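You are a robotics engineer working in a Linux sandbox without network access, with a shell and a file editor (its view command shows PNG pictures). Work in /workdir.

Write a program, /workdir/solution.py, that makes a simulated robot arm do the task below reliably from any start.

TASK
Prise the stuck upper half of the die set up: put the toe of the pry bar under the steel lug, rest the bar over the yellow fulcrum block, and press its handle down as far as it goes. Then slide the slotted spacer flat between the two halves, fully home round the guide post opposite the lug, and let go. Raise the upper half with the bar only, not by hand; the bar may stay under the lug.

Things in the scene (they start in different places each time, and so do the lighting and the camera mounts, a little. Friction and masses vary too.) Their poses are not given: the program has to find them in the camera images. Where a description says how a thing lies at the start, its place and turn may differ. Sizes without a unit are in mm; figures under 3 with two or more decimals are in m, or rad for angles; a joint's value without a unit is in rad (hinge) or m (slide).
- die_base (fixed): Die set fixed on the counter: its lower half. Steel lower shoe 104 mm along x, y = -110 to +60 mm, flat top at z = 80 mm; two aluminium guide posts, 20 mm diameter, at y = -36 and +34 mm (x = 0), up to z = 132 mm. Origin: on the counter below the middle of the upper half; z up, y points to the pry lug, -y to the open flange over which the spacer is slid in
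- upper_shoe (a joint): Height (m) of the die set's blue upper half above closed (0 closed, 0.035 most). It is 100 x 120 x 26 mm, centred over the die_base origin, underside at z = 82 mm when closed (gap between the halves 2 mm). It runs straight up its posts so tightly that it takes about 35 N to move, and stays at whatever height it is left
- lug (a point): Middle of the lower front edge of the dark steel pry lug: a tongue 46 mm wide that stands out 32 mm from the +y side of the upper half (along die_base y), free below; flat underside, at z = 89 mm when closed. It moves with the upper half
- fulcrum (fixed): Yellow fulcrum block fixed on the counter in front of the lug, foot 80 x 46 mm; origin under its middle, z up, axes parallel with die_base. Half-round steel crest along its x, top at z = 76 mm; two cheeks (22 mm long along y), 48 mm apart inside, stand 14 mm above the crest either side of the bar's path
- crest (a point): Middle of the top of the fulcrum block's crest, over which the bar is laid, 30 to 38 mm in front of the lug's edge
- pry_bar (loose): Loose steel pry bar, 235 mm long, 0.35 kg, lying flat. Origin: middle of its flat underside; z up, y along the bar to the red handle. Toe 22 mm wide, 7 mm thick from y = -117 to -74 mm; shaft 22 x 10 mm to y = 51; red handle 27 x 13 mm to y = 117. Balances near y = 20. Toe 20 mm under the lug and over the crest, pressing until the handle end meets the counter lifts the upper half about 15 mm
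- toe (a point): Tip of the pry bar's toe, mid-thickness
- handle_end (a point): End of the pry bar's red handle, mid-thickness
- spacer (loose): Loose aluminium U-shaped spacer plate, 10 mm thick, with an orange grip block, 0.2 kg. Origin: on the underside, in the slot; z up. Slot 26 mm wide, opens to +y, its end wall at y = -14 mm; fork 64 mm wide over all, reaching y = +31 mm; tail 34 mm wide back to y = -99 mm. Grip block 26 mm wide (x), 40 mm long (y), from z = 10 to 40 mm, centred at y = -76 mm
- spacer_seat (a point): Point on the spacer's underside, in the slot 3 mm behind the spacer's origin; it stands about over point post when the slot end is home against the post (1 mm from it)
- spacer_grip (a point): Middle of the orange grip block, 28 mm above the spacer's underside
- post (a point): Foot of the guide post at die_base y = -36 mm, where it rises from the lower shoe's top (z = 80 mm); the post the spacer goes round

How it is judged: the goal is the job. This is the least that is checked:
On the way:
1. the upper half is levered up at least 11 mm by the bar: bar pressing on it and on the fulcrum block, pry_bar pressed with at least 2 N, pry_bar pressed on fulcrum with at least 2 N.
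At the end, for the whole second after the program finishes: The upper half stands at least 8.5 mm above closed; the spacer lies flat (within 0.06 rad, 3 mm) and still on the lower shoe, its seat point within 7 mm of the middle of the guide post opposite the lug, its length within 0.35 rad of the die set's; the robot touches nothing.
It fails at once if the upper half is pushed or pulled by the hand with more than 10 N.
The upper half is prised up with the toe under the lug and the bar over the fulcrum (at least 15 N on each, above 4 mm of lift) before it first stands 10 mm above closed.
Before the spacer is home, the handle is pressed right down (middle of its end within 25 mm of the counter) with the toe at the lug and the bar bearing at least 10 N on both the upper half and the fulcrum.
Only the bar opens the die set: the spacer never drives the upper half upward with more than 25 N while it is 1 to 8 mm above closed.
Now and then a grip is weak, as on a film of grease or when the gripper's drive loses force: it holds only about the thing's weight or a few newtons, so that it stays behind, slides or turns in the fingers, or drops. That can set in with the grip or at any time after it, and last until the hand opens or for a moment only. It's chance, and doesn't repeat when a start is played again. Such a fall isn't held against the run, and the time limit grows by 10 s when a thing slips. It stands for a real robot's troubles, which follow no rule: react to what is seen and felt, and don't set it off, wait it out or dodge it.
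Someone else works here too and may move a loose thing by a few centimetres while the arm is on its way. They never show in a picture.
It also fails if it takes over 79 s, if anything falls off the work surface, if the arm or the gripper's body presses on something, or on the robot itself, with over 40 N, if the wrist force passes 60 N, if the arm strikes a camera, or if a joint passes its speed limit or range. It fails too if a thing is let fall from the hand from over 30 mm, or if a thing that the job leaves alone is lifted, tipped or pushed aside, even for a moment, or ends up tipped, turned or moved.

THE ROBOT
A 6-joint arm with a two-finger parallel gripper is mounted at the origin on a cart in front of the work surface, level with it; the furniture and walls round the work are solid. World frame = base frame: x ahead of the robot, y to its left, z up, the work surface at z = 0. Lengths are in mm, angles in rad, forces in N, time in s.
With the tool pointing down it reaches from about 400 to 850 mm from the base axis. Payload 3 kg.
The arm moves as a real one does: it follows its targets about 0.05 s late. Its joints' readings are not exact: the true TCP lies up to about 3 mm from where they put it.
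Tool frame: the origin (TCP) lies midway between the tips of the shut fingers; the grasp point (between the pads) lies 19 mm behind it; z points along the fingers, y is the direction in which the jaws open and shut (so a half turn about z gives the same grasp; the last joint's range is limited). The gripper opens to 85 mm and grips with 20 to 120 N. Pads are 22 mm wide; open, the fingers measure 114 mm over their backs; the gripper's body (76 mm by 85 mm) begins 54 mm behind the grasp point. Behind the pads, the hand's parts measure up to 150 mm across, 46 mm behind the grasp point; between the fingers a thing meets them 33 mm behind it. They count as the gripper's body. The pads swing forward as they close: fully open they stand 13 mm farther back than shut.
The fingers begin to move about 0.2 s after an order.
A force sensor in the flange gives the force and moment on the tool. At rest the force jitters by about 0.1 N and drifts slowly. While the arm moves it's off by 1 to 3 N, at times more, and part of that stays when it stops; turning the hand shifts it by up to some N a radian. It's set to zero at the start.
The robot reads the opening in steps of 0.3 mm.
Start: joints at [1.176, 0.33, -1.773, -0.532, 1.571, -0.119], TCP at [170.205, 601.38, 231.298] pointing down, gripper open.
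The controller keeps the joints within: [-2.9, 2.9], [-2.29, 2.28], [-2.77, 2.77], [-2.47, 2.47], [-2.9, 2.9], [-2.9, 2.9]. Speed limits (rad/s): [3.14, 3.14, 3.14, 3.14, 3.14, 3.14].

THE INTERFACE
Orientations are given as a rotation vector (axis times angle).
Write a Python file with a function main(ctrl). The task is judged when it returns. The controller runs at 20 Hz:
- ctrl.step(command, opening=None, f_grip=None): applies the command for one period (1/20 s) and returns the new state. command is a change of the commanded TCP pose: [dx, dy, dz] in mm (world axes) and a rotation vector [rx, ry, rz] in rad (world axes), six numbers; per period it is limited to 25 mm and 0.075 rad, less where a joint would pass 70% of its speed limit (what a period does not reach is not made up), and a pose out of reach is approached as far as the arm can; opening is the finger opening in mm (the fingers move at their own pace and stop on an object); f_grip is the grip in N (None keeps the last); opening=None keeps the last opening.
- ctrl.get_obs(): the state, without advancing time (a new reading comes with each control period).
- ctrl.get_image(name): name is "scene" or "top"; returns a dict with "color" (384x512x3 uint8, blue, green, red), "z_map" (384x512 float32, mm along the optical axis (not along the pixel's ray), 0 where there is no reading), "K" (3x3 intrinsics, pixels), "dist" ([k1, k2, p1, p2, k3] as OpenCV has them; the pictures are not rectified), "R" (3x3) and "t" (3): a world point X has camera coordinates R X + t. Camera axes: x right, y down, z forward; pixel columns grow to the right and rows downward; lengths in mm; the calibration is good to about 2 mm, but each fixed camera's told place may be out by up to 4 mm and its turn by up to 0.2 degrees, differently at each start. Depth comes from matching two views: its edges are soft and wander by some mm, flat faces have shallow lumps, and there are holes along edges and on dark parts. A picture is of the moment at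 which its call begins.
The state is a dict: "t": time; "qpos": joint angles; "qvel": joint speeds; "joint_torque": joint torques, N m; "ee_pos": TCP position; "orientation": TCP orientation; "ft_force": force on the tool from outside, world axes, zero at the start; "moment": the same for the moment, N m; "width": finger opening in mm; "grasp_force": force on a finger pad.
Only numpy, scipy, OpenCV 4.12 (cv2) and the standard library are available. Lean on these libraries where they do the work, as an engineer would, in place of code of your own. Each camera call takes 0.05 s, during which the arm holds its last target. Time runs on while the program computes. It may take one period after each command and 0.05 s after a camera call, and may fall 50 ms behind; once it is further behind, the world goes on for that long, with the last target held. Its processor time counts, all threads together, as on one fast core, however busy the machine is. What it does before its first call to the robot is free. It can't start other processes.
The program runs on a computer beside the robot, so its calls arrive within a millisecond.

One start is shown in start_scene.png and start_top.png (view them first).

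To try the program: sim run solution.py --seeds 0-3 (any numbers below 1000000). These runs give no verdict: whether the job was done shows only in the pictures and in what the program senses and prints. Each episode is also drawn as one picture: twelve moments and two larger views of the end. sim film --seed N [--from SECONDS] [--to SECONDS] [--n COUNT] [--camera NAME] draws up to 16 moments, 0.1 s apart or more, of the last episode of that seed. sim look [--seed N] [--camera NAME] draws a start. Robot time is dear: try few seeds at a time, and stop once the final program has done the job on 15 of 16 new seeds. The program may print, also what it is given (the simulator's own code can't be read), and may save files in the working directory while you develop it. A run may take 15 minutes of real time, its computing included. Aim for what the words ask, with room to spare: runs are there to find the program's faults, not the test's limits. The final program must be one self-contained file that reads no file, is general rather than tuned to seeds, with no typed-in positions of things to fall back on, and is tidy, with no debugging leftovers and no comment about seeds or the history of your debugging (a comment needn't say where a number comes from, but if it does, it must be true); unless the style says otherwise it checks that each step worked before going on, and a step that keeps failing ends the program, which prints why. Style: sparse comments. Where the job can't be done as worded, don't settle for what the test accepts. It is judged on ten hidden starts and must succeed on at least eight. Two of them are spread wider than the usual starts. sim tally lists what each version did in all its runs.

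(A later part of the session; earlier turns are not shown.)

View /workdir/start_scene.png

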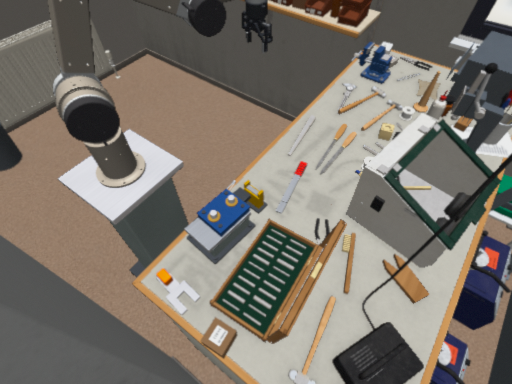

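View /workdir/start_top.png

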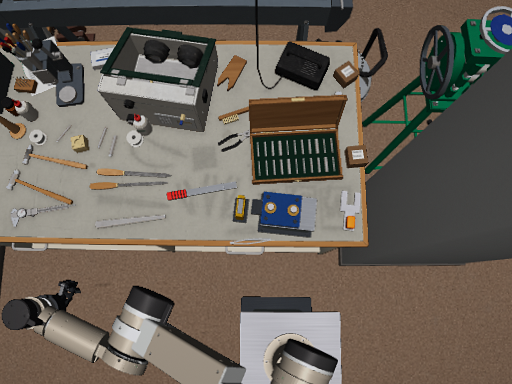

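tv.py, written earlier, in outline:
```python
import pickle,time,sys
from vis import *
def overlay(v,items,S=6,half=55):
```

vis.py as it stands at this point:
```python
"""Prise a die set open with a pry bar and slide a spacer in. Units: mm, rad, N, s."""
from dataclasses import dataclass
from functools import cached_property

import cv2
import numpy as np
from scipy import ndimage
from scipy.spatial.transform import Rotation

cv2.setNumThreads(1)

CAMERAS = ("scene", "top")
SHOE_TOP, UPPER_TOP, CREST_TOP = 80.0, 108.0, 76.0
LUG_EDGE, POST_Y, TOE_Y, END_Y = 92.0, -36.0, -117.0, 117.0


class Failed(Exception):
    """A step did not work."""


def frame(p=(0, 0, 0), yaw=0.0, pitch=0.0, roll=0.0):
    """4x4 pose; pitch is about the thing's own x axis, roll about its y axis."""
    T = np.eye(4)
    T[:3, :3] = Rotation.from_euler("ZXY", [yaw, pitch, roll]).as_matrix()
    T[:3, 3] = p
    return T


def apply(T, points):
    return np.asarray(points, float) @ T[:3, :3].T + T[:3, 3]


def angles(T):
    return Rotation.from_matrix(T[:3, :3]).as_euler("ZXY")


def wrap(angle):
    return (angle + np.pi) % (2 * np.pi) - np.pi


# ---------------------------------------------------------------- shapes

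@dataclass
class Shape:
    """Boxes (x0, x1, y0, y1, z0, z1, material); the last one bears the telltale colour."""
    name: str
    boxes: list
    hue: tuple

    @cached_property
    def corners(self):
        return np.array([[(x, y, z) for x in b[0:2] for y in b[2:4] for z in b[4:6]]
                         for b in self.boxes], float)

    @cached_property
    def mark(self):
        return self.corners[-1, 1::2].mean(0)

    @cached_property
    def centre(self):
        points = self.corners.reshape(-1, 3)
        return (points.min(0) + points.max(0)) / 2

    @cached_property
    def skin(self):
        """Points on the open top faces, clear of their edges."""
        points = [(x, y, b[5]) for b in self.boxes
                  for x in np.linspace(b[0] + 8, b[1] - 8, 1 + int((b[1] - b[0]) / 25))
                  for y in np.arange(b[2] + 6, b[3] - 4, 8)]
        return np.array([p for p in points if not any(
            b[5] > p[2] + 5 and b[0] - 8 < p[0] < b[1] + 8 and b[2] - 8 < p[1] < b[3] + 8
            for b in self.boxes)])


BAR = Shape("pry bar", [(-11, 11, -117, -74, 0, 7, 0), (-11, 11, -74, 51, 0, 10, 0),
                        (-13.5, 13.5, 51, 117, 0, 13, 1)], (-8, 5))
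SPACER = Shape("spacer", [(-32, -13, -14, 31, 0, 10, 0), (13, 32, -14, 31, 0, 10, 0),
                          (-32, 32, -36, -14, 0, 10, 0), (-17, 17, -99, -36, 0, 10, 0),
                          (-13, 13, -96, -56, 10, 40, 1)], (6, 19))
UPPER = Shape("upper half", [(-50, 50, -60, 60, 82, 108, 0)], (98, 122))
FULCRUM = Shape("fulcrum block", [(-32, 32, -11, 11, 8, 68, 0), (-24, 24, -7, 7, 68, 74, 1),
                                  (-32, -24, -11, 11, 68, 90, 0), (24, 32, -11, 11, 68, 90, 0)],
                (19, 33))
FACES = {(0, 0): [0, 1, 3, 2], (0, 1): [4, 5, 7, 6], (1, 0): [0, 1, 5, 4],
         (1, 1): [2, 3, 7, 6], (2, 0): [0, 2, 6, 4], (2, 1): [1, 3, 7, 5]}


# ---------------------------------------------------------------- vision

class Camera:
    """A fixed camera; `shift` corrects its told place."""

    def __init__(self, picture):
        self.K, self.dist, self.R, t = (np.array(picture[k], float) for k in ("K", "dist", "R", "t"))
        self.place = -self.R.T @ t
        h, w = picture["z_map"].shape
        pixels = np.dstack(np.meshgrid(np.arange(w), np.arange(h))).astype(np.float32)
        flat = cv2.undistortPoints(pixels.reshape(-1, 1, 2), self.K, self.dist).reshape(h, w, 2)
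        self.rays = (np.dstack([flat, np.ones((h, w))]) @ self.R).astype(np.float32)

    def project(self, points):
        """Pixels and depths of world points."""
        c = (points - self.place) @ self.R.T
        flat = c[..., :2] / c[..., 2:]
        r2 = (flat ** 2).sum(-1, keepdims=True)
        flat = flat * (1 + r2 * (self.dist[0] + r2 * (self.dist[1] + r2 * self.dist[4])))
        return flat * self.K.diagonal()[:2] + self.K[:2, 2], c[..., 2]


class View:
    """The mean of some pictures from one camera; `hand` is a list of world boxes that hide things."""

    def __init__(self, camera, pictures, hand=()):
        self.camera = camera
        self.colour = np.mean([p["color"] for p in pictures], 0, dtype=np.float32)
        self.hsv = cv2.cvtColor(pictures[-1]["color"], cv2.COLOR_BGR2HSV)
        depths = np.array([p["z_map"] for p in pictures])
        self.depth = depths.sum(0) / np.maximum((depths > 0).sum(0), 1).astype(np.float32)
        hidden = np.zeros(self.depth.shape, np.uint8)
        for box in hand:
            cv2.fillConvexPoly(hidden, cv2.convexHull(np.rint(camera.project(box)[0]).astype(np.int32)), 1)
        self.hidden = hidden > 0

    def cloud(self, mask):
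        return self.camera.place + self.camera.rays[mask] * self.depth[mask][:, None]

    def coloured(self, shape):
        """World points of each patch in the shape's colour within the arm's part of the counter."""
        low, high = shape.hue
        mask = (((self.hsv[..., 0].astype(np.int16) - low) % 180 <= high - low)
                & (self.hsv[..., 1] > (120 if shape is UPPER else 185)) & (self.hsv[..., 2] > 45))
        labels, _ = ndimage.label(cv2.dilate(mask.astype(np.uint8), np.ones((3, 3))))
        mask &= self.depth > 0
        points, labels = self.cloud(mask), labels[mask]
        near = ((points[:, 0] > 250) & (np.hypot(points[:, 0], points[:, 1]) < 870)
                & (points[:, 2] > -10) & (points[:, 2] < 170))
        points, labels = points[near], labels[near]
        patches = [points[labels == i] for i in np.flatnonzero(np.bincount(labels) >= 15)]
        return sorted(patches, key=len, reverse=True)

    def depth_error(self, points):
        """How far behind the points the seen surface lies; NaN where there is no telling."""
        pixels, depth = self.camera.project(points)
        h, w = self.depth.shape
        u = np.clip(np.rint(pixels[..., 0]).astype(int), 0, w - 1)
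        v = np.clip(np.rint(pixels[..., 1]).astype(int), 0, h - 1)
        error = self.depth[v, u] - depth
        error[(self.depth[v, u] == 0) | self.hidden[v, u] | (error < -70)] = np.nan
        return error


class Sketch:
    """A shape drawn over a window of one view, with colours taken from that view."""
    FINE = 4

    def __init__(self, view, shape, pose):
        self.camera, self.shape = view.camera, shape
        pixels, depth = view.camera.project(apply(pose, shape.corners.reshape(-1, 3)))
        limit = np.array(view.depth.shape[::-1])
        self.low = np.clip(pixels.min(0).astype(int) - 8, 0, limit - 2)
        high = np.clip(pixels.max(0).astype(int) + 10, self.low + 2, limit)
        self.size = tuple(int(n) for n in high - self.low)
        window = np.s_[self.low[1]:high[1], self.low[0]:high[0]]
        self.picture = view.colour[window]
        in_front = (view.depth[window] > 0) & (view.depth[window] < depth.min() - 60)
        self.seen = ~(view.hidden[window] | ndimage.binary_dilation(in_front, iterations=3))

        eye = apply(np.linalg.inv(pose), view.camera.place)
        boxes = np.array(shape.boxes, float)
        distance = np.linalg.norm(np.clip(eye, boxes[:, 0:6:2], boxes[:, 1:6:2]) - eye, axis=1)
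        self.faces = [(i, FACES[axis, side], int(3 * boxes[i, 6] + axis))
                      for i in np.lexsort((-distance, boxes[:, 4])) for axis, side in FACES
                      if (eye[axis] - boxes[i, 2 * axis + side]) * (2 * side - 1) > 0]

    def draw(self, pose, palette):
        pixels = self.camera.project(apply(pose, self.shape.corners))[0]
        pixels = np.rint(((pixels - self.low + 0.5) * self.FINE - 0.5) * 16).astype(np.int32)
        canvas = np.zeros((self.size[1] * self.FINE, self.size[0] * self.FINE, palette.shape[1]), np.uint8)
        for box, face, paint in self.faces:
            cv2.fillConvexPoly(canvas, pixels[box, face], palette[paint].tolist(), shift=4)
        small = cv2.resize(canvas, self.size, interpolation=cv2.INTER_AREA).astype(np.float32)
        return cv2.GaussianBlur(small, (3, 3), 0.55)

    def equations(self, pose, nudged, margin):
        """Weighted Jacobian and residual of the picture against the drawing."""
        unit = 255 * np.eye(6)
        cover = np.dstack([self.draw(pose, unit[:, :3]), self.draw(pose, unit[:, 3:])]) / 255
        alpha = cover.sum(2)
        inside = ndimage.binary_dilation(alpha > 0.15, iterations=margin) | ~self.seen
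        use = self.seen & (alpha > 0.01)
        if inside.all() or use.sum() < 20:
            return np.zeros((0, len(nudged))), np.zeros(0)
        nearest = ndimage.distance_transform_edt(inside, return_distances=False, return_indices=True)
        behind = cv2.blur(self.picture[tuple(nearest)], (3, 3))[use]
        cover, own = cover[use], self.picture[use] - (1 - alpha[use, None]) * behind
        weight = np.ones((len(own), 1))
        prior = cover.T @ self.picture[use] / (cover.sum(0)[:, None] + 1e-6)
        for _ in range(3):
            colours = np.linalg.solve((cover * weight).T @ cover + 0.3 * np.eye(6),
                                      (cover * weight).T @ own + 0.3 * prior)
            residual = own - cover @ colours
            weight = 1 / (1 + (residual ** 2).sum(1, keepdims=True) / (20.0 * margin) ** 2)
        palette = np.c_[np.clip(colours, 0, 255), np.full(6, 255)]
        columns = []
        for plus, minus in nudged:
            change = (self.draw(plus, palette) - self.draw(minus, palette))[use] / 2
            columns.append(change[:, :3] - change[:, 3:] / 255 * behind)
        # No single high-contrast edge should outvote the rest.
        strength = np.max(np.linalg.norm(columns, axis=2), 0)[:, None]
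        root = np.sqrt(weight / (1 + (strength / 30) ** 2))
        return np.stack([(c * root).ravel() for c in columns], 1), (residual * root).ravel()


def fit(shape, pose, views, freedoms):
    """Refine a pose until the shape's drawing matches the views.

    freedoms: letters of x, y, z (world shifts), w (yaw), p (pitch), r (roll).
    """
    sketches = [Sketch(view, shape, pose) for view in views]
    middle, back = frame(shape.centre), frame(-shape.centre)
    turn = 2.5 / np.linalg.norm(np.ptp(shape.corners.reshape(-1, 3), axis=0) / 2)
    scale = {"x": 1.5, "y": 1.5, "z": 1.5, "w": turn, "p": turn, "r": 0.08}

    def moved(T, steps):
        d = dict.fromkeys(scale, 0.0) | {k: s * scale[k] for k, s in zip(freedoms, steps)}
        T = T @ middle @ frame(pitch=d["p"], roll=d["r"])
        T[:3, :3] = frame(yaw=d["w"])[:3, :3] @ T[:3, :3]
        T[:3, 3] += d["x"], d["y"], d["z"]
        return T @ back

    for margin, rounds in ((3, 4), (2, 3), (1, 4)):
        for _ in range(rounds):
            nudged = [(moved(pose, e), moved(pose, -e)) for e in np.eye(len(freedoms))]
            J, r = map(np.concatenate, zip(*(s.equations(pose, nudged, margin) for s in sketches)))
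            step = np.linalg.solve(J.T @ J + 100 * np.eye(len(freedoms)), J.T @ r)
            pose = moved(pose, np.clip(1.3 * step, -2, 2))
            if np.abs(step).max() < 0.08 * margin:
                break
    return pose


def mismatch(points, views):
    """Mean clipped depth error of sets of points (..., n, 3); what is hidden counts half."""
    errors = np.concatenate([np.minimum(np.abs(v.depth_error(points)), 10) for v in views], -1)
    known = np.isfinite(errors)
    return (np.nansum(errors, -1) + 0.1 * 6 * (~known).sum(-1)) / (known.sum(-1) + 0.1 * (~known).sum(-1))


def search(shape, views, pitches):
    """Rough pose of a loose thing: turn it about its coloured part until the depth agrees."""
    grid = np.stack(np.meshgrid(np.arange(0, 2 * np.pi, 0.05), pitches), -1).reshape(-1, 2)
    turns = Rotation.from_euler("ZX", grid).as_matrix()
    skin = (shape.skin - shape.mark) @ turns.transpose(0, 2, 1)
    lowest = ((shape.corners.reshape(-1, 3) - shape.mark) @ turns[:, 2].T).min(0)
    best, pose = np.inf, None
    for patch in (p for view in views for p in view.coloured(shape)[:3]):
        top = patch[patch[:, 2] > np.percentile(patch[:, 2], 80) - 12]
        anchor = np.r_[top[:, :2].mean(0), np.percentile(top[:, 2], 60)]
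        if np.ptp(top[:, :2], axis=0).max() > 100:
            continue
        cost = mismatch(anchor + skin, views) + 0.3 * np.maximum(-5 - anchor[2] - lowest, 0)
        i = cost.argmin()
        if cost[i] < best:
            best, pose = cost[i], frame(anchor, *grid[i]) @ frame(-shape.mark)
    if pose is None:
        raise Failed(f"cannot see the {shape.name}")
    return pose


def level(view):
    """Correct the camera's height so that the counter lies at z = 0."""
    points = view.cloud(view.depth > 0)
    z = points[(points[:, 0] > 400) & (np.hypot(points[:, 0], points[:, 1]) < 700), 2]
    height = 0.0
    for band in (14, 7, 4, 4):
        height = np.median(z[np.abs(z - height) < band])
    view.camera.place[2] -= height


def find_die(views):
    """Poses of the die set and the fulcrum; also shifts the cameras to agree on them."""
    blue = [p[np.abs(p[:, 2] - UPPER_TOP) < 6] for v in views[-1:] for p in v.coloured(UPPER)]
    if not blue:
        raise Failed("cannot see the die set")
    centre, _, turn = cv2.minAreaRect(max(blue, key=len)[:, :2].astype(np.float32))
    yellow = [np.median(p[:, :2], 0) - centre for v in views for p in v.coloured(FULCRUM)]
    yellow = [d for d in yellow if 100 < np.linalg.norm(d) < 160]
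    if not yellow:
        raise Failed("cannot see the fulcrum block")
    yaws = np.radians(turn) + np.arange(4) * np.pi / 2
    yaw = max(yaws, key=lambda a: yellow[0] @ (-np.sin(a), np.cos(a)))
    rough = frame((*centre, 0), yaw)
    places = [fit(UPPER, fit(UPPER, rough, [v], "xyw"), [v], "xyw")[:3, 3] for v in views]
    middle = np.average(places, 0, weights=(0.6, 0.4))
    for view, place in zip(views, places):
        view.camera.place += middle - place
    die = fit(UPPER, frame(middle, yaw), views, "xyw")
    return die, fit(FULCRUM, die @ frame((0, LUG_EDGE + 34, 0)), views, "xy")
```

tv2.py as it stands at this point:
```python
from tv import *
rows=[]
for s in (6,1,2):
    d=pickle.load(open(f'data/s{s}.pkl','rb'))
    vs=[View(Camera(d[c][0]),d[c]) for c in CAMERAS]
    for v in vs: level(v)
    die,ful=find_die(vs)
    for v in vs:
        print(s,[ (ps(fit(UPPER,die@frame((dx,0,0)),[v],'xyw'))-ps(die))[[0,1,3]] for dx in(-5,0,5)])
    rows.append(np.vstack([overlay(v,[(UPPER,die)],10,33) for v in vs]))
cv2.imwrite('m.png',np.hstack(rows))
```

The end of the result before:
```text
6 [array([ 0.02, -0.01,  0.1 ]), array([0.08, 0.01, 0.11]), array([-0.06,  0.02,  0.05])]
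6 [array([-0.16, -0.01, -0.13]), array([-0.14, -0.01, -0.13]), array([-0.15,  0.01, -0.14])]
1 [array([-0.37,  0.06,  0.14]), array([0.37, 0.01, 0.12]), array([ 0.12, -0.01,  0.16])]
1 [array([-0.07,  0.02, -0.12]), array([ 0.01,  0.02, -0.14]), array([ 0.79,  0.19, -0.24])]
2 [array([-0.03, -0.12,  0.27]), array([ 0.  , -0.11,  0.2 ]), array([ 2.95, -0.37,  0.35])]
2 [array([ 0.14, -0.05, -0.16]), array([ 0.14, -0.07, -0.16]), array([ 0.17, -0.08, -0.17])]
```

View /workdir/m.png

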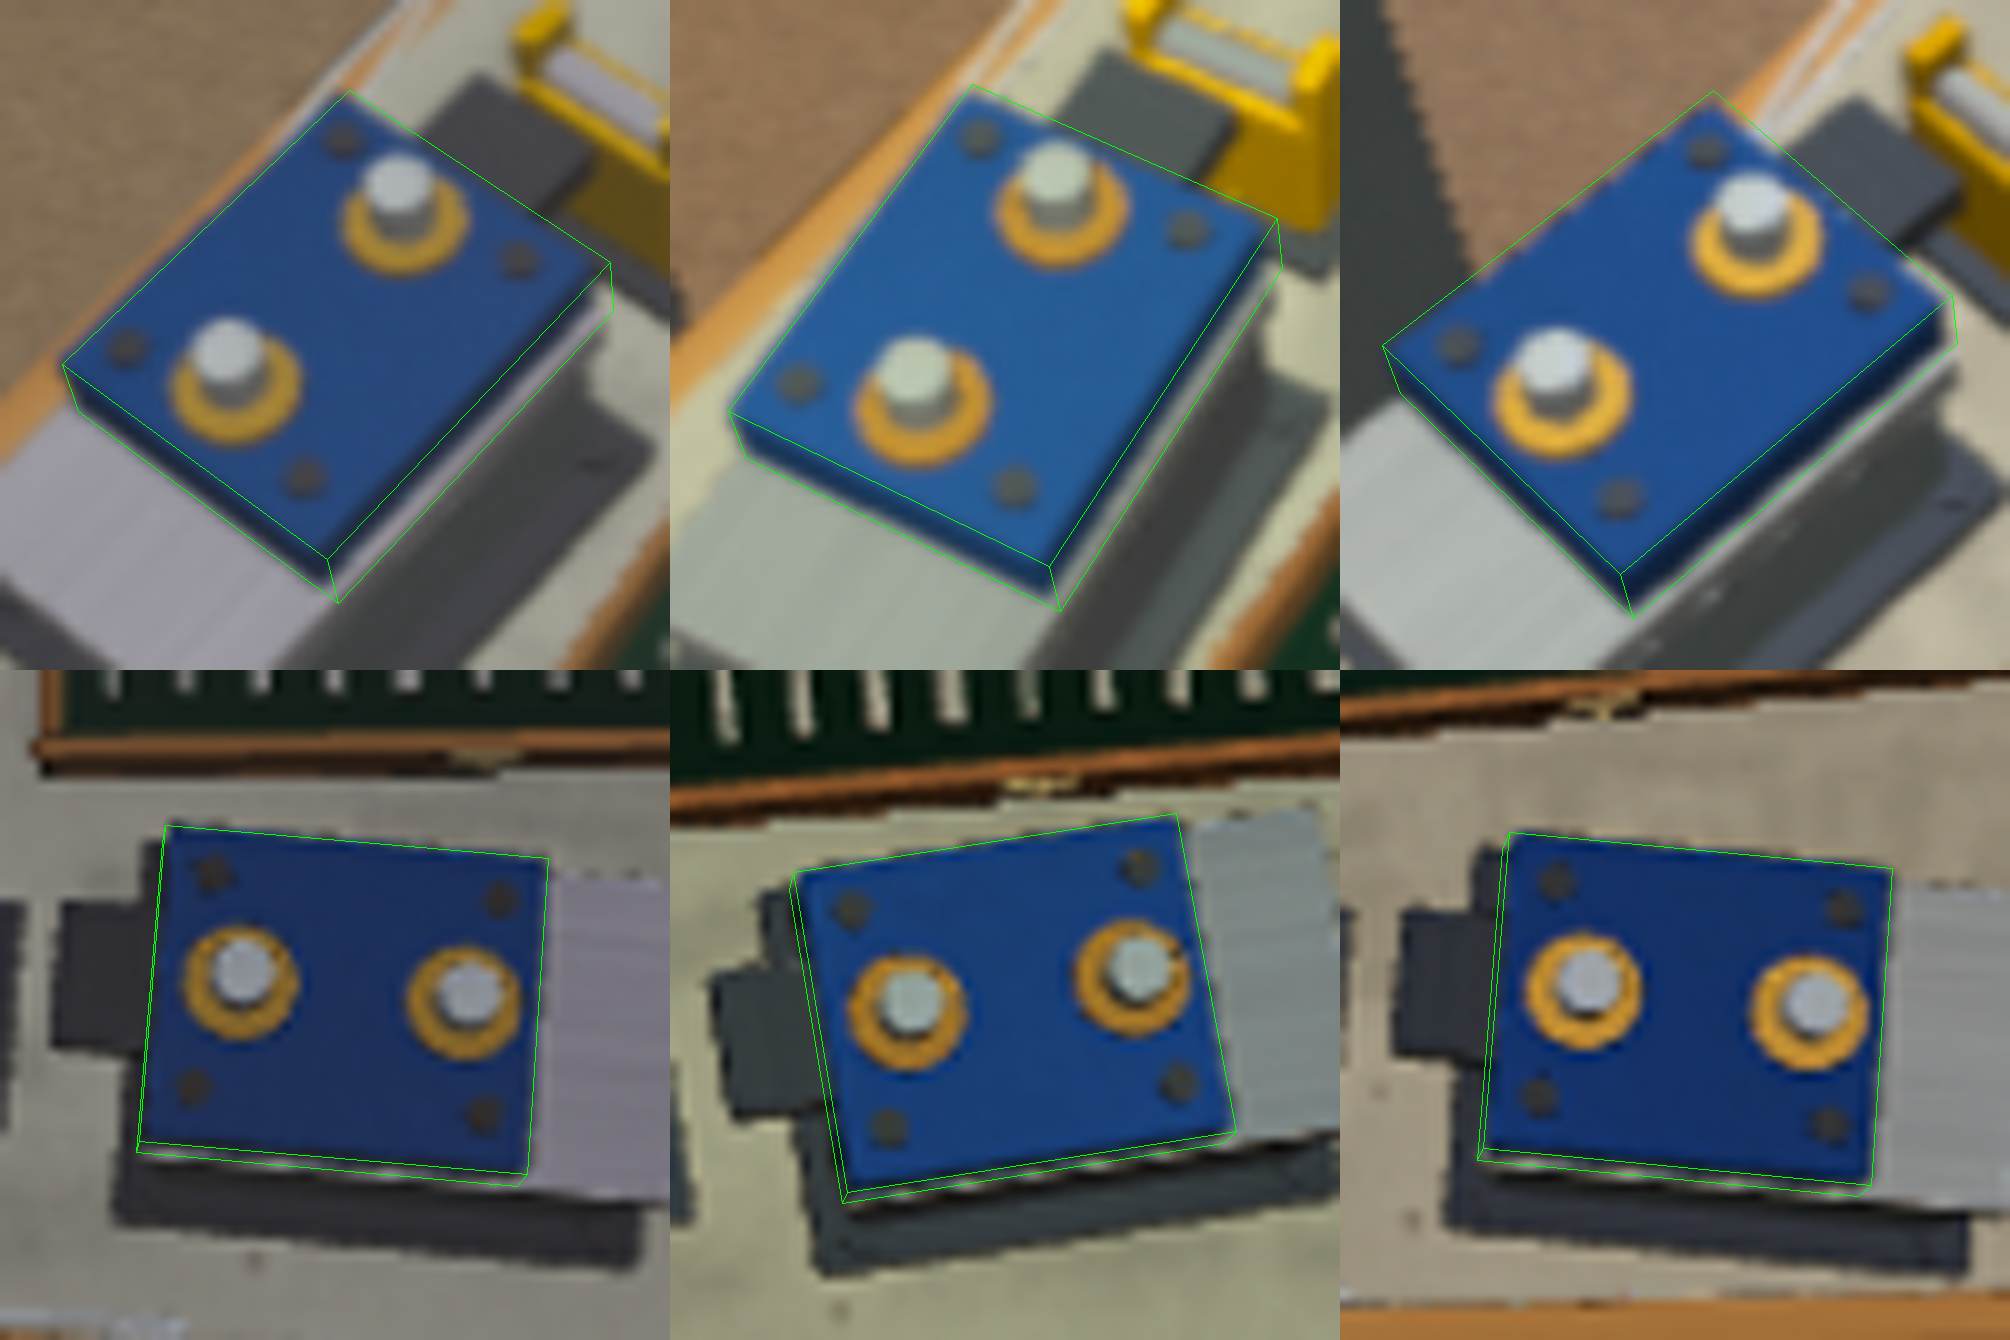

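```bash
cd /workdir; python3 - <<'E'
s=open('vis.py').read()
s=s.replace("""            residual = own - cover @ colours
""","""            colours = self.shaded(colours)
            residual = own - cover @ colours
""")
s=s.replace("""    def equations(self""","""    @staticmethod
    def shaded(colours):
        \"\"\"Make each material's side faces shades of its top face.\"\"\"
        faces = colours.reshape(-1, 3, 3)
        top = faces[:, 2:]
        shade = (faces * top).sum(2, keepdims=True) / ((top ** 2).sum(2, keepdims=True) + 1)
        return (np.clip(shade, 0.2, 1.05) * top).reshape(-1, 3)

    def equations(self""")
open('vis.py','w').write(s)
E
cat > tv3.py <<'E'
from tv import *
import vis
A=Shape('a',[(-52,52,-110,60,68,80,1),(-50, 50, -60, 60, 82, 108, 0)],(98,122))
B=Shape('a',[(-52,52,-110,60,68,80,1),(-49.3, 49.3, -59.3, 59.3, 82, 108, 0)],(98,122))
def post(v,die):
    out=[]
    for y in(-36,34):
        c=v.camera.project(apply(die,(0,y,132)))[0]
        p=cv2.resize(cv2.getRectSubPix(v.colour,(15,15),tuple(map(float,c))),None,fx=8,fy=8,interpolation=cv2.INTER_CUBIC).min(2)
        top=p[52:68,52:68].mean();m=p>0.75*top
        l,_=ndimage.label(m);m=l==l[60,60]
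        cy,cx=ndimage.center_of_mass(m);px=c+(np.array([cx,cy])-59.5)/8
        f=cv2.undistortPoints(px.reshape(1,1,2),v.camera.K,v.camera.dist).ravel();r=np.r_[f,1]@v.camera.R
        P=v.camera.place+r*(132-v.camera.place[2])/r[2]
        out.append(apply(np.linalg.inv(die),P)[:2]-(0,y))
    return np.ravel(out)
for U in (UPPER,A,B):
  vis.UPPER=U;print()
  for s in range(8):
    d=pickle.load(open(f'data/s{s}.pkl','rb'))
    vs=[View(Camera(d[c][0]),d[c]) for c in CAMERAS]
    for v in vs: level(v)
    p0=vs[1].camera.place.copy()
    die,ful=find_die(vs)
    o=[]
    for sh in(BAR,SPACER):
        f=search(sh,vs,[0]);f[2,3]=0;f=fit(sh,f,vs,'xyw');o.append((ps(fit(sh,f,vs[:1],'xyw'))-ps(fit(sh,f,vs[1:],'xyw')))[[0,1,3]])
    print(s,(vs[1].camera.place-p0)[:2],np.diff([ps(fit(U,die,[v],'xyw'))[3] for v in vs]),post(vs[0],die),post(vs[1],die),*o,ps(np.linalg.inv(die)@ful)[:2])
E
python3 tv3.py
```

```text

0 [-2.71  0.79] [-0.31] [ 1.41 -1.68  1.1  -1.93] [-1.59 -0.29 -1.85 -0.66] [ 1.33  1.16 -0.68] [ 1.16 -2.23 -0.91] [ -0.75 128.48]
1 [ 3.58 -3.39] [-0.04] [ 1.63 -1.89  1.44 -2.33] [-0.38  0.03 -0.41 -0.45] [-0.67 -0.97  0.19] [ 0.76 -0.33  0.59] [  0.35 124.4 ]
2 [-1.76  1.59] [-0.44] [ 1.32 -1.44  1.5  -1.61] [0.   0.32 0.28 0.03] [-0.54  1.09  0.3 ] [ 0.34 -0.85 -0.06] [  0.37 127.45]
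3 [0.65 1.31] [0.] [ 1.42 -1.65  1.15 -2.04] [-0.51 -0.21 -0.74 -0.21] [ 0.51 -0.36  0.07] [ 0.87 -0.31  0.47] [ -0.03 124.95]
4 [ 0.29 -2.61] [-0.54] [ 0.05 -1.33 -0.07 -1.65] [-1.39 -0.35 -1.13 -0.34] [-1.43 -0.91  0.2 ] [ 0.92 -0.78 -0.46] [ -0.42 126.65]
5 [ 0.72 -1.36] [-0.48] [ 0.56 -1.23  0.58 -1.16] [ 0.58 -0.84  1.07 -0.82] [-2.25 -0.14  0.51] [-0.49 -0.82  0.06] [  0.4  128.07]
6 [3.11 0.51] [-0.38] [-0.22 -2.13  0.04 -2.31] [ 0.44 -0.44  1.12 -0.75] [-0.41  1.09 -0.17] [-2.05  0.14  0.15] [  0.89 125.85]
7 [0.87 1.07] [0.35] [ 0.75 -1.26  0.57 -1.33] [ 0.62 -0.41 -0.15 -0.87] [-0.26  0.15 -0.55] [-2.15  0.93 -0.63] [ -0.26 128.42]

0 [-2.93  0.46] [-0.27] [ 2.01 -1.43  1.74 -1.6 ] [-1.39 -0.55 -1.51 -0.9 ] [ 1.88  1.59 -0.77] [ 1.57 -1.69 -0.91] [ -0.2  128.58]
1 [ 3.37 -3.62] [-0.22] [ 1.49 -1.78  1.53 -2.28] [-0.76 -0.29 -0.78 -0.7 ] [-0.37 -1.8   0.12] [1.03 0.1  0.48] [  0.66 124.42]
2 [-2.2   1.34] [-0.45] [ 1.16 -1.3   1.42 -1.45] [-1.04 -0.02 -0.69 -0.36] [0.25 1.44 0.21] [ 1.13 -0.44 -0.13] [  0.24 127.53]
3 [0.45 1.06] [-0.34] [ 1.35 -1.34  1.25 -1.84] [-0.82 -0.36 -0.9  -0.44] [0.78 0.07 0.07] [1.22 0.08 0.39] [  0.19 125.02]
4 [-0.07 -2.76] [-0.58] [ 1.3  -1.15  0.97 -1.38] [-0.9  -0.3  -0.82 -0.33] [-0.87 -0.76  0.17] [ 1.45 -0.57 -0.44] [ -0.11 126.68]
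5 [-0.11 -1.52] [-0.18] [ 0.93 -1.02  1.07 -0.93] [-0.74 -0.83 -0.1  -0.85] [-0.84  0.33  0.42] [ 0.7  -0.5   0.05] [  0.27 128.25]
6 [1.83 0.41] [-0.15] [ 1.12 -1.79  1.24 -2.08] [-0.43 -0.41 -0.01 -0.73] [ 1.74  1.23 -0.23] [0.14 0.25 0.18] [  0.75 126.04]
7 [0.44 1.01] [0.18] [ 0.62 -1.24  0.76 -1.31] [-0.1  -0.53 -0.66 -0.99] [ 0.35  0.26 -0.49] [-1.46  1.04 -0.73] [  0.25 128.39]

0 [-2.35  0.43] [0.04] [ 1.38 -0.89  1.19 -1.12] [-1.07  0.01 -1.05 -0.49] [ 0.96  1.73 -0.76] [ 0.64 -1.53 -0.83] [ -0.2  128.96]
1 [ 4.05 -3.61] [-0.1] [ 0.86 -1.41  0.92 -1.96] [-0.44  0.1  -0.32 -0.38] [-1.49 -1.99  0.19] [ 0.09 -0.03  0.6 ] [  0.28 124.72]
2 [-1.84  1.29] [-0.38] [ 0.8  -0.83  1.   -0.86] [-0.77  0.57 -0.41  0.28] [-0.58  1.68  0.21] [ 0.45 -0.38 -0.05] [  0.04 128.01]
3 [0.89 1.06] [-0.01] [ 0.86 -0.88  0.9  -1.4 ] [-0.59  0.12 -0.62  0.15] [ 0.66 -0.47  0.12] [0.45 0.07 0.39] [  0.24 125.38]
4 [ 0.51 -2.87] [-0.24] [ 0.84 -0.74  0.59 -0.93] [-0.49 -0.09 -0.39 -0.1 ] [-1.8  -0.49  0.12] [ 0.51 -0.33 -0.41] [ -0.05 126.94]
5 [ 0.35 -1.57] [0.06] [ 0.36 -0.63  0.59 -0.62] [-0.47 -0.6   0.26 -0.59] [-1.7   0.54  0.49] [-0.01 -0.42  0.04] [  0.27 128.6 ]
6 [2.11 0.41] [-0.02] [ 0.76 -1.35  0.67 -1.53] [-0.38  0.14 -0.04 -0.21] [ 1.02  1.2  -0.21] [-0.35  0.21  0.24] [  0.3  126.52]
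7 [0.7  0.85] [0.24] [ 0.37 -0.83  0.49 -0.83] [ 0.1  -0.22 -0.49 -0.71] [-0.07  0.45 -0.48] [-1.88  1.29 -0.75] [  0.03 128.84]
```

```bash
cd /workdir; python3 - <<'E'
s=open('vis.py').read()
s=s.replace('''UPPER = Shape("upper half", [(-50, 50, -60, 60, 82, 108, 0)], (98, 122))
''','''# The blue half is drawn a little under size, which fits its outline best.
UPPER = Shape("upper half", [(-49.3, 49.3, -59.3, 59.3, 82, 108, 0)], (98, 122))
DIE = Shape("die set", [(-52, 52, -110, 60, 68, 80, 1), *UPPER.boxes], UPPER.hue)
''')
s=s.replace('fit(UPPER, fit(UPPER, rough','fit(DIE, fit(DIE, rough').replace('die = fit(UPPER','die = fit(DIE')
open('vis.py','w').write(s)
E
cat > mot.py <<'E'


class Terrain:
    """Height map of everything that stays where it is."""
    CELL, ORIGIN, CELLS = 4.0, np.array([300.0, -500.0]), (170, 350)

    def __init__(self, view, loose):
        depth = cv2.medianBlur(view.depth, 3)
        points = view.camera.place + view.camera.rays[depth > 0] * depth[depth > 0][:, None]
        for shape, pose in loose:
            local = apply(np.linalg.inv(pose), points)
            corners = shape.corners.reshape(-1, 3)
            points = points[((local < corners.min(0) - 10) | (local > corners.max(0) + 10)).any(1)]
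        self.heights = np.zeros(self.CELLS)
        np.maximum.at(self.heights, self.cells(points), points[:, 2])
        self.heights = ndimage.maximum_filter(self.heights, 5)

    def cells(self, points):
        index = np.clip(((points[:, :2] - self.ORIGIN) / self.CELL).astype(int), 0, np.array(self.CELLS) - 1)
        return index[:, 0], index[:, 1]

    def highest(self, points):
        return self.heights[self.cells(points)].max()


# ---------------------------------------------------------------- arm

PERIOD = 0.05
WRIST_OFFSET, WRIST_RANGE = 74.0, 2.75
DOWN = np.diag([1.0, -1.0, -1.0, 1.0])


class Slipped(Failed):
    """The held thing has moved in the fingers or left them."""


def tool_frame(pose):
    """4x4 of a tool pose (x, y, z, yaw, tilt about the jaw axis); yaw is not wrapped."""
    return frame(pose[:3], pose[3], roll=pose[4]) @ DOWN


def tool_pose(T, near_yaw):
    yaw, _, tilt = angles(T @ DOWN)
    return np.r_[T[:3, 3], near_yaw + wrap(yaw - near_yaw), tilt]


def wrist_angle(pose):
    """About where the last joint stands at a tool pose."""
    return np.arctan2(pose[1], pose[0]) - np.arcsin(WRIST_OFFSET / np.hypot(*pose[:2])) - pose[3]


def between(a, b, share, pivot=(0, 0, 0)):
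    """Tool pose part of the way from a to b, with the tool point `pivot` going straight."""
    pose = a + share * (b - a)
    start, end, now = (apply(tool_frame(p), pivot) for p in (a, b, pose))
    pose[:3] += start + share * (end - start) - now
    return pose


def raised(pose, dz):
    return pose + (0, 0, dz, 0, 0)


class Arm:
    def __init__(self, ctrl):
        self.ctrl = ctrl
        self.state = ctrl.get_obs()
        self.target = tool_pose(self.tool, self.state["qpos"][0] - self.state["qpos"][5])
        self.held_width = None

    @property
    def tool(self):
        T = frame(self.state["ee_pos"])
        T[:3, :3] = Rotation.from_rotvec(np.array(self.state["orientation"])).as_matrix()
        return T

    @property
    def force(self):
        return np.array(self.state["ft_force"])

    @property
    def jaw_moment(self):
        return np.array(self.state["moment"]) @ self.tool[:3, 1]

    def step(self, pose, **gripper):
        turn = Rotation.from_matrix(tool_frame(pose)[:3, :3] @ tool_frame(self.target)[:3, :3].T)
        self.state = self.ctrl.step(np.r_[pose[:3] - self.target[:3], turn.as_rotvec()], **gripper)
        self.target = np.array(pose)
        if self.held_width and abs(self.state["width"] - self.held_width) > 3:
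            self.held_width = None
            raise Slipped("it left the fingers")

    def rest(self, periods=3, **gripper):
        for _ in range(periods):
            self.step(self.target, **gripper)

    def move(self, goal, speed=260.0, pivot=(0, 0, 0), limit=20.0):
        """Smooth move that gives up if it meets something."""
        start, baseline = self.target, self.force
        way = np.linalg.norm(apply(tool_frame(goal), pivot) - apply(tool_frame(start), pivot))
        turn = np.linalg.norm(goal[3:] - start[3:])
        duration = max(1.57 * way / speed, 1.57 * turn / 1.4, np.sqrt(way / 300), np.sqrt(turn / 1.5))
        count = int(duration / PERIOD) + 1
        for i in range(1, count + 1):
            self.step(between(start, goal, (1 - np.cos(np.pi * i / count)) / 2, pivot))
            if np.linalg.norm(self.force - baseline) > limit:
                for j in range(i - 1, max(i - 4, 0) - 1, -1):
                    self.step(between(start, goal, (1 - np.cos(np.pi * j / count)) / 2, pivot))
                raise Failed("the hand met something on its way")

    def creep(self, goal, speed, stop):
        """Steady move; true if stop() ended it early."""
        start = self.target
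        count = int(np.linalg.norm(goal[:3] - start[:3]) / (speed * PERIOD)) + 1
        for i in range(1, count + 1):
            self.step(between(start, goal, i / count))
            if stop():
                return True
        return False

    def settle(self):
        """Come to rest in the free, and make up for any motion that the controller cut short."""
        self.rest()
        goal, actual = self.target, tool_pose(self.tool, self.target[3])
        if np.linalg.norm(goal[:3] - actual[:3]) > 3 or np.abs(goal[3:] - actual[3:]).max() > 0.02:
            self.target = actual
            self.move(goal)
            self.rest()

    def fingers(self, opening, force=None):
        self.held_width = None
        self.rest(5, opening=opening, f_grip=force)
        widths = [self.state["width"]]
        while len(widths) < 4 or (np.ptp(widths[-4:]) > 0.4 and len(widths) < 40):
            self.rest(1)
            widths.append(self.state["width"])
        return widths[-1]

    def boxes(self):
        """World corners of boxes that cover the hand."""
        half = self.state["width"] / 2
        parts = [(-14, 14, half - 1, half + 18, -36, 2), (-14, 14, -half - 18, 1 - half, -36, 2),
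                 (-20, 20, half - 1, half + 35, -70, -36), (-20, 20, -half - 35, 1 - half, -70, -36),
                 (-22, 22, -72, 72, -120, -58), (-48, 48, -48, 48, -320, -85)]
        return list(apply(self.tool, Shape("hand", parts, ()).corners))


# ---------------------------------------------------------------- job

@dataclass
class Grip:
    point: tuple
    width: float
    opening: float


GRIPS = {BAR.name: Grip((0, 72, 1.5), 27, 50), SPACER.name: Grip((0, -72, 18), 26, 46)}
GRIP_FORCE = 100.0
TOE_UNDER_LUG = 22.0
LIFT_NEEDED = 11.5
SPACER_HOME = POST_Y + 4
TRIES = 5


def ps(T):
    return np.r_[T[:3, 3], np.degrees(angles(T))].round(1)


class Job:
    def __init__(self, ctrl):
        self.ctrl, self.arm = ctrl, Arm(ctrl)
        self.cameras = {name: Camera(ctrl.get_image(name)) for name in CAMERAS}
        views = self.look()
        for view in views:
            level(view)
        self.die, fulcrum = find_die(views)
        self.to_die = np.linalg.inv(self.die)
        self.crest = apply(self.to_die @ fulcrum, (0, 0, CREST_TOP))
        self.crest[1] = np.clip(self.crest[1], LUG_EDGE + 30, LUG_EDGE + 38)
        self.lift = 0.0
        self.seen = {shape.name: self.locate(shape, views) for shape in (BAR, SPACER)}
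        self.terrain = Terrain(views[-1], [(shape, self.seen[shape.name]) for shape in (BAR, SPACER)])
        self.in_hand = None

    def say(self, *text):
        print(f"{self.arm.state['t']:5.1f} s ", *text)

    # -- seeing

    def look(self, count=2, cover=()):
        hand = self.arm.boxes() + list(cover)
        return [View(camera, [self.ctrl.get_image(name) for _ in range(count)], hand)
                for name, camera in self.cameras.items()]

    def upper_box(self):
        return [apply(self.die @ frame((0, 0, self.lift)), UPPER.corners[0])]

    def locate(self, shape, views):
        """Pose of a thing that lies loose, flat or leaning."""
        rough = search(shape, views, np.arange(-1.05, 1.06, 0.07))
        yaw, pitch, _ = angles(rough)
        floors = [z for z in (0, SHOE_TOP) if abs(rough[2, 3] - z) < 6 and abs(pitch) < 0.1]
        if floors:
            pose = fit(shape, frame((*rough[:2, 3], floors[0]), yaw), views, "xyw")
        else:
            pose = fit(shape, rough, views, "xyzwp")
        error = mismatch(apply(pose, shape.skin), views)
        self.say("DBG locate", shape.name, ps(rough), ps(pose), error.round(1))
        if error > 6:
            raise Failed(f"cannot make out how the {shape.name} lies")
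        return pose

    def held(self):
        return self.arm.tool @ self.in_hand

    def check_held(self, shape, height=None):
        """See that the thing sits in the hand as thought, and refine just where."""
        views = self.look(cover=self.upper_box() if shape is SPACER else ())
        expected = self.held()
        pose = fit(shape, expected, views, "xyw")
        error = mismatch(apply(pose, shape.skin), views)
        change = np.linalg.inv(expected) @ pose
        self.say("DBG held", shape.name, ps(self.to_die @ pose), ps(change), error.round(1))
        if error > 5 or np.linalg.norm(change[:3, 3]) > 14:
            raise Slipped(f"the {shape.name} has shifted in the fingers")
        self.in_hand = self.in_hand @ change
        self.in_hand[:3, :3] = (self.in_hand @ frame(yaw=-angles(change)[0]))[:3, :3]

    # -- handling

    def hand_for(self, pose, near_yaw=None):
        """Tool pose that puts the held thing at a pose in the die's frame."""
        T = self.die @ pose @ np.linalg.inv(self.in_hand)
        return tool_pose(T, self.arm.target[3] if near_yaw is None else near_yaw)

    def grasp_for(self, shape, pose, side=None):
        """Tool pose on the thing, such that the wrist can turn it in line with the die."""
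        yaw, pitch, _ = angles(pose)
        turn = wrap(angles(self.die)[0] - yaw)
        point = apply(pose, GRIPS[shape.name].point)
        goal = apply(self.die, (0, 260 if shape is BAR else -140, 0))
        options = []
        for k in range(-3, 3):
            grasp = np.r_[point, yaw + np.pi / 2 + k * np.pi, pitch * (1 if k % 2 else -1)]
            reach = max(abs(wrist_angle(grasp)), abs(wrist_angle(np.r_[goal, grasp[3] + turn])))
            options.append((max(reach, WRIST_RANGE), abs(grasp[3] - self.arm.target[3]), k, grasp))
        return min(options)[-1]

    def travel(self, goal):
        """Go empty-handed, over everything on the way."""
        start = self.arm.target
        ring = 60 * np.array([(np.cos(a), np.sin(a)) for a in np.arange(0, 6.2, 0.5)] + [(0, 0)])
        way = np.linspace(start[:2], goal[:2], 30)[:, None] + ring
        safe = min(self.terrain.highest(way.reshape(-1, 2)), 140) + 25
        if start[2] < safe:
            self.arm.move(raised(start, safe - start[2]))
        self.arm.move(raised(goal, max(safe - goal[2], 0)), speed=400)
        if goal[2] < safe:
            self.arm.move(goal)
        self.arm.settle()

    def beside(self, grasp, up, aside):
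        """Upright pose above a grasp, out of the scene camera's line of sight."""
        away = grasp[:2] - self.cameras["scene"].place[:2]
        return np.r_[grasp[:2] + aside * away / np.linalg.norm(away), grasp[2] + up, grasp[3], 0]

    def pick(self, shape):
        """Grip the thing; returns how it lay, in the die's frame."""
        arm, grip = self.arm, GRIPS[shape.name]
        arm.rest(1, opening=grip.opening)
        pose = self.seen.pop(shape.name, None)
        if pose is None:
            pose = self.locate(shape, self.look(cover=self.upper_box()))
        self.travel(self.beside(self.grasp_for(shape, pose), 65, 35))
        for _ in range(3):
            before, pose = pose, self.locate(shape, self.look(cover=self.upper_box()))
            grasp = self.grasp_for(shape, pose)
            if np.abs(apply(pose, shape.corners) - apply(before, shape.corners)).max() < 10:
                break
            self.say(f"the {shape.name} has been moved")
            arm.move(self.beside(grasp, 65, 35))
            arm.settle()
        along = np.r_[tool_frame(grasp)[:3, 2], 0, 0]
        arm.move(grasp - 32 * along)
        arm.rest(2)
        baseline = arm.force
        blocked = arm.creep(grasp - 6 * along, 50, lambda: np.linalg.norm(arm.force - baseline) > 6)
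        if blocked:
            arm.move(arm.target - 10 * along, limit=60)
            raise Failed(f"the fingers met something above the {shape.name}")
        if arm.creep(grasp, 20, lambda: np.linalg.norm(arm.force - baseline) > 5):
            arm.move(arm.target - 2 * along, limit=60)
        width = arm.fingers(0, GRIP_FORCE)
        self.say("DBG grip", width, arm.force - baseline)
        if abs(width - grip.width) > 2.5:
            raise Failed(f"the fingers shut to {width:.0f} mm on the {shape.name}")
        arm.held_width = width
        self.in_hand = np.linalg.inv(tool_frame(arm.target)) @ pose
        return self.to_die @ pose

    def carry(self, shape, goal):
        """Bring the held thing to a pose in the die's frame, no higher than need be."""
        arm = self.arm
        start, end = arm.target, self.hand_for(goal)
        if abs(wrist_angle(end)) > 2.85:
            end[3] += 2 * np.pi * np.sign(wrist_angle(end))
        pivot = apply(self.in_hand, shape.centre)
        body = apply(self.in_hand, np.r_[shape.skin, shape.corners.reshape(-1, 3)])
        hand = np.array([(x, y, 0) for x in (-40, 0, 40) for y in (-65, -30, 0, 30, 65)])
        over = -(tool_frame(end)[:3, :3] @ self.in_hand[:3, 3])[2]

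        def height(a, b):
            frames = [tool_frame(between(a, b, s, pivot)) for s in np.linspace(0, 1, 20)]
            return max(max(self.terrain.highest(apply(T, body)) + over + 15,
                           self.terrain.highest(apply(T, hand)) - 40) for T in frames)

        def turned(pose, like):
            new = np.r_[pose[:3], like[3:]]
            new[:3] += apply(tool_frame(pose), pivot) - apply(tool_frame(new), pivot)
            return new

        routes = [[start, end], [start, turned(start, end), end], [start, turned(end, start), end]]
        plans = [[(a, b, max(height(a, b), start[2] + 22)) for a, b in zip(route, route[1:])] for route in routes]
        plan = min(plans, key=lambda legs: np.mean([z for _, _, z in legs]) + 10 * len(legs))
        self.say("DBG plan", [round(z) for _, _, z in plan])
        arm.move(raised(start, 22), speed=80)
        arm.rest()
        self.check_held(shape)
        for _, b, z in plan:
            if z > arm.target[2]:
                arm.move(raised(arm.target, z - arm.target[2]), speed=150)
            arm.move(raised(b, arm.target[2] - b[2]), speed=200, pivot=pivot)
        arm.move(end, speed=150)
        arm.settle()
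        self.check_held(shape)

    def touch_down(self, shape, height):
        """Lower the held thing onto a support of known height."""
        arm = self.arm
        arm.rest()
        force, moment = arm.force[2], arm.jaw_moment
        lowest = raised(arm.target, height - self.held()[2, 3] - 7)
        if not arm.creep(lowest, 9, lambda: arm.force[2] - force > 3 or abs(arm.jaw_moment - moment) > 0.15):
            raise Slipped(f"the {shape.name} found no support")
        error = height - self.held()[2, 3]
        self.say("DBG touch", round(error, 1))
        self.in_hand = np.linalg.inv(arm.tool) @ frame((0, 0, error)) @ self.held()
        arm.move(raised(arm.target, 1.5))
        arm.rest(2)
        self.check_held(shape)

    def let_go(self, shape):
        arm = self.arm
        arm.fingers(GRIPS[shape.name].opening)
        self.in_hand = None
        arm.move(arm.target - 35 * np.r_[arm.tool[:3, 2], 0, 0], speed=120)

    # -- the steps

    def bar_at(self, toe_y, above=0.0, pitch=0.0):
        """Pose of the bar over the crest, tipped handle down about it."""
        return (frame(self.crest + (0, 0, above), pitch=-pitch)
                @ frame((0, toe_y - self.crest[1] - TOE_Y, 0)))

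    def press(self):
        arm = self.arm
        toe_y = LUG_EDGE - TOE_UNDER_LUG
        floor = np.arcsin(CREST_TOP / (END_Y - TOE_Y - self.crest[1] + toe_y))
        arm.move(self.hand_for(self.bar_at(toe_y)))
        baseline, pitch, loads = arm.force, 0.0, []
        while True:
            pitch += 0.009 if pitch < floor - 0.05 else 0.003
            arm.step(self.hand_for(self.bar_at(toe_y, pitch=pitch)))
            loads.append((arm.force - baseline) @ -arm.tool[:3, 2])
            if pitch > floor - 0.06 and loads[-1] > np.median(loads[-25:]) + 12:
                break
            if np.linalg.norm(arm.force - baseline) > 42 or pitch > floor + 0.09:
                self.say("DBG abort press")
                break
        self.say("DBG press", round(pitch, 3), round(floor, 3), np.round(loads, 0))
        arm.move(self.hand_for(self.bar_at(toe_y, pitch=pitch - 0.008)), limit=60)

    def prise(self):
        arm = self.arm
        self.pick(BAR)
        self.carry(BAR, self.bar_at(self.crest[1] + 45, 9))
        arm.move(self.hand_for(self.bar_at(LUG_EDGE + 10, 7)), speed=100, limit=8)
        self.touch_down(BAR, CREST_TOP)
        baseline = arm.force
        if arm.creep(self.hand_for(self.bar_at(LUG_EDGE - TOE_UNDER_LUG, 1.5)), 30,
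                     lambda: np.linalg.norm(arm.force - baseline) > 7):
            raise Failed("the toe did not go under the lug")
        arm.rest(2)
        self.press()
        self.let_go(BAR)
        arm.move(np.r_[arm.target[:2], 130, arm.target[3], 0])
        views = self.look()
        self.lift = fit(UPPER, self.die @ frame((0, 0, 14)), views[:1], "z")[2, 3]
        self.say("DBG lift", self.lift, np.median(views[0].coloured(UPPER)[0][:, 2]) - UPPER_TOP)
        if self.lift < LIFT_NEEDED:
            raise Failed(f"the upper half rose only {self.lift:.0f} mm")

    def slide_home(self):
        arm = self.arm
        baseline, side = arm.force, 0.0
        y = (self.to_die @ self.held())[1, 3]
        while y < SPACER_HOME + 6:
            y += 1.2 if y < SPACER_HOME - 6 else 0.35
            arm.step(self.hand_for(frame((side, y, SHOE_TOP + 1.2))))
            force = self.to_die[:3, :3] @ (arm.force - baseline)
            side += np.clip(0.1 * (force[0] - np.clip(force[0], -2, 2)), -0.5, 0.5)
            if force[1] < -7:
                break
        self.say("DBG home", y, side, force)
        arm.move(self.hand_for(frame((side, y - 0.6, SHOE_TOP + 0.2))), limit=60)

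    def insert(self):
        arm = self.arm
        self.pick(SPACER)
        self.carry(SPACER, frame((0, -112, SHOE_TOP + 7)))
        self.touch_down(SPACER, SHOE_TOP)
        arm.move(self.hand_for(frame((0, -86, SHOE_TOP + 1.5))), speed=60, limit=7)
        arm.rest(2)
        self.slide_home()
        self.let_go(SPACER)
        arm.move(self.beside(arm.target, 60, 60))
        pose = self.to_die @ self.locate(SPACER, self.look(cover=self.upper_box()))
        self.say("DBG final", ps(pose))

    def run(self):
        self.prise()
        self.insert()


def main(ctrl):
    try:
        Job(ctrl).run()
    except Failed as reason:
        print(f"Stopped: {reason}")
E
cat > wrap.py <<'E'


_main = main
def main(ctrl):
    import pickle, time
    log = {'s': [], 'i': []}
    class P:
        def step(self, c, **k):
            s = ctrl.step(c, **k); log['s'].append(s); return s
        def get_obs(self): return ctrl.get_obs()
        def get_image(self, n):
            i = ctrl.get_image(n); log['i'].append((n, log['s'][-1] if log['s'] else ctrl.get_obs(), i)); return i
    np.set_printoptions(precision=1, suppress=True, linewidth=200)
    try:
        _main(P())
    finally:
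        fn = '/workdir/data/r%d.pkl' % (time.time_ns() % 10**9)
        print('LOG', fn); pickle.dump(log, open(fn, 'wb'))
E
cat vis.py mot.py wrap.py > dev.py; time sim run dev.py --seeds 0
```

```text
seed 0: ran (7.45 s, 0.35 s of it while the program computed)
  peaks (forces smoothed over 0.04 s; joint_speed as a share of its limit): {'wrist_N': 18.41, 'joint_speed': 0.25}
  printed:
      0.0 s  DBG locate pry bar [ 578.4  264.2   -1.3 -142.3    0.     0. ] [ 582.1  267.2    0.  -144.6    0.     0. ] 2.0
      0.0 s  DBG locate spacer [ 486.3 -181.1   -1.1  -90.7    0.     0. ] [ 482.5 -182.     0.   -93.     0.     0. ] 1.5
      3.9 s  DBG locate pry bar [ 587.3  260.9    0.6 -145.1    0.     0. ] [ 582.   267.8    0.  -144.4    0.     0. ] 1.9
      6.2 s  DBG grip 24.336 [-9.6 -3.  14.2]
    Stopped: the fingers shut to 24 mm on the pry bar
    LOG /workdir/data/r491460976.pkl
seed 0 drawn, picture: /workdir/pics/film_9_0.png
1 run

real	0m17.070s
user	0m0.042s
sys	0m0.008s
```

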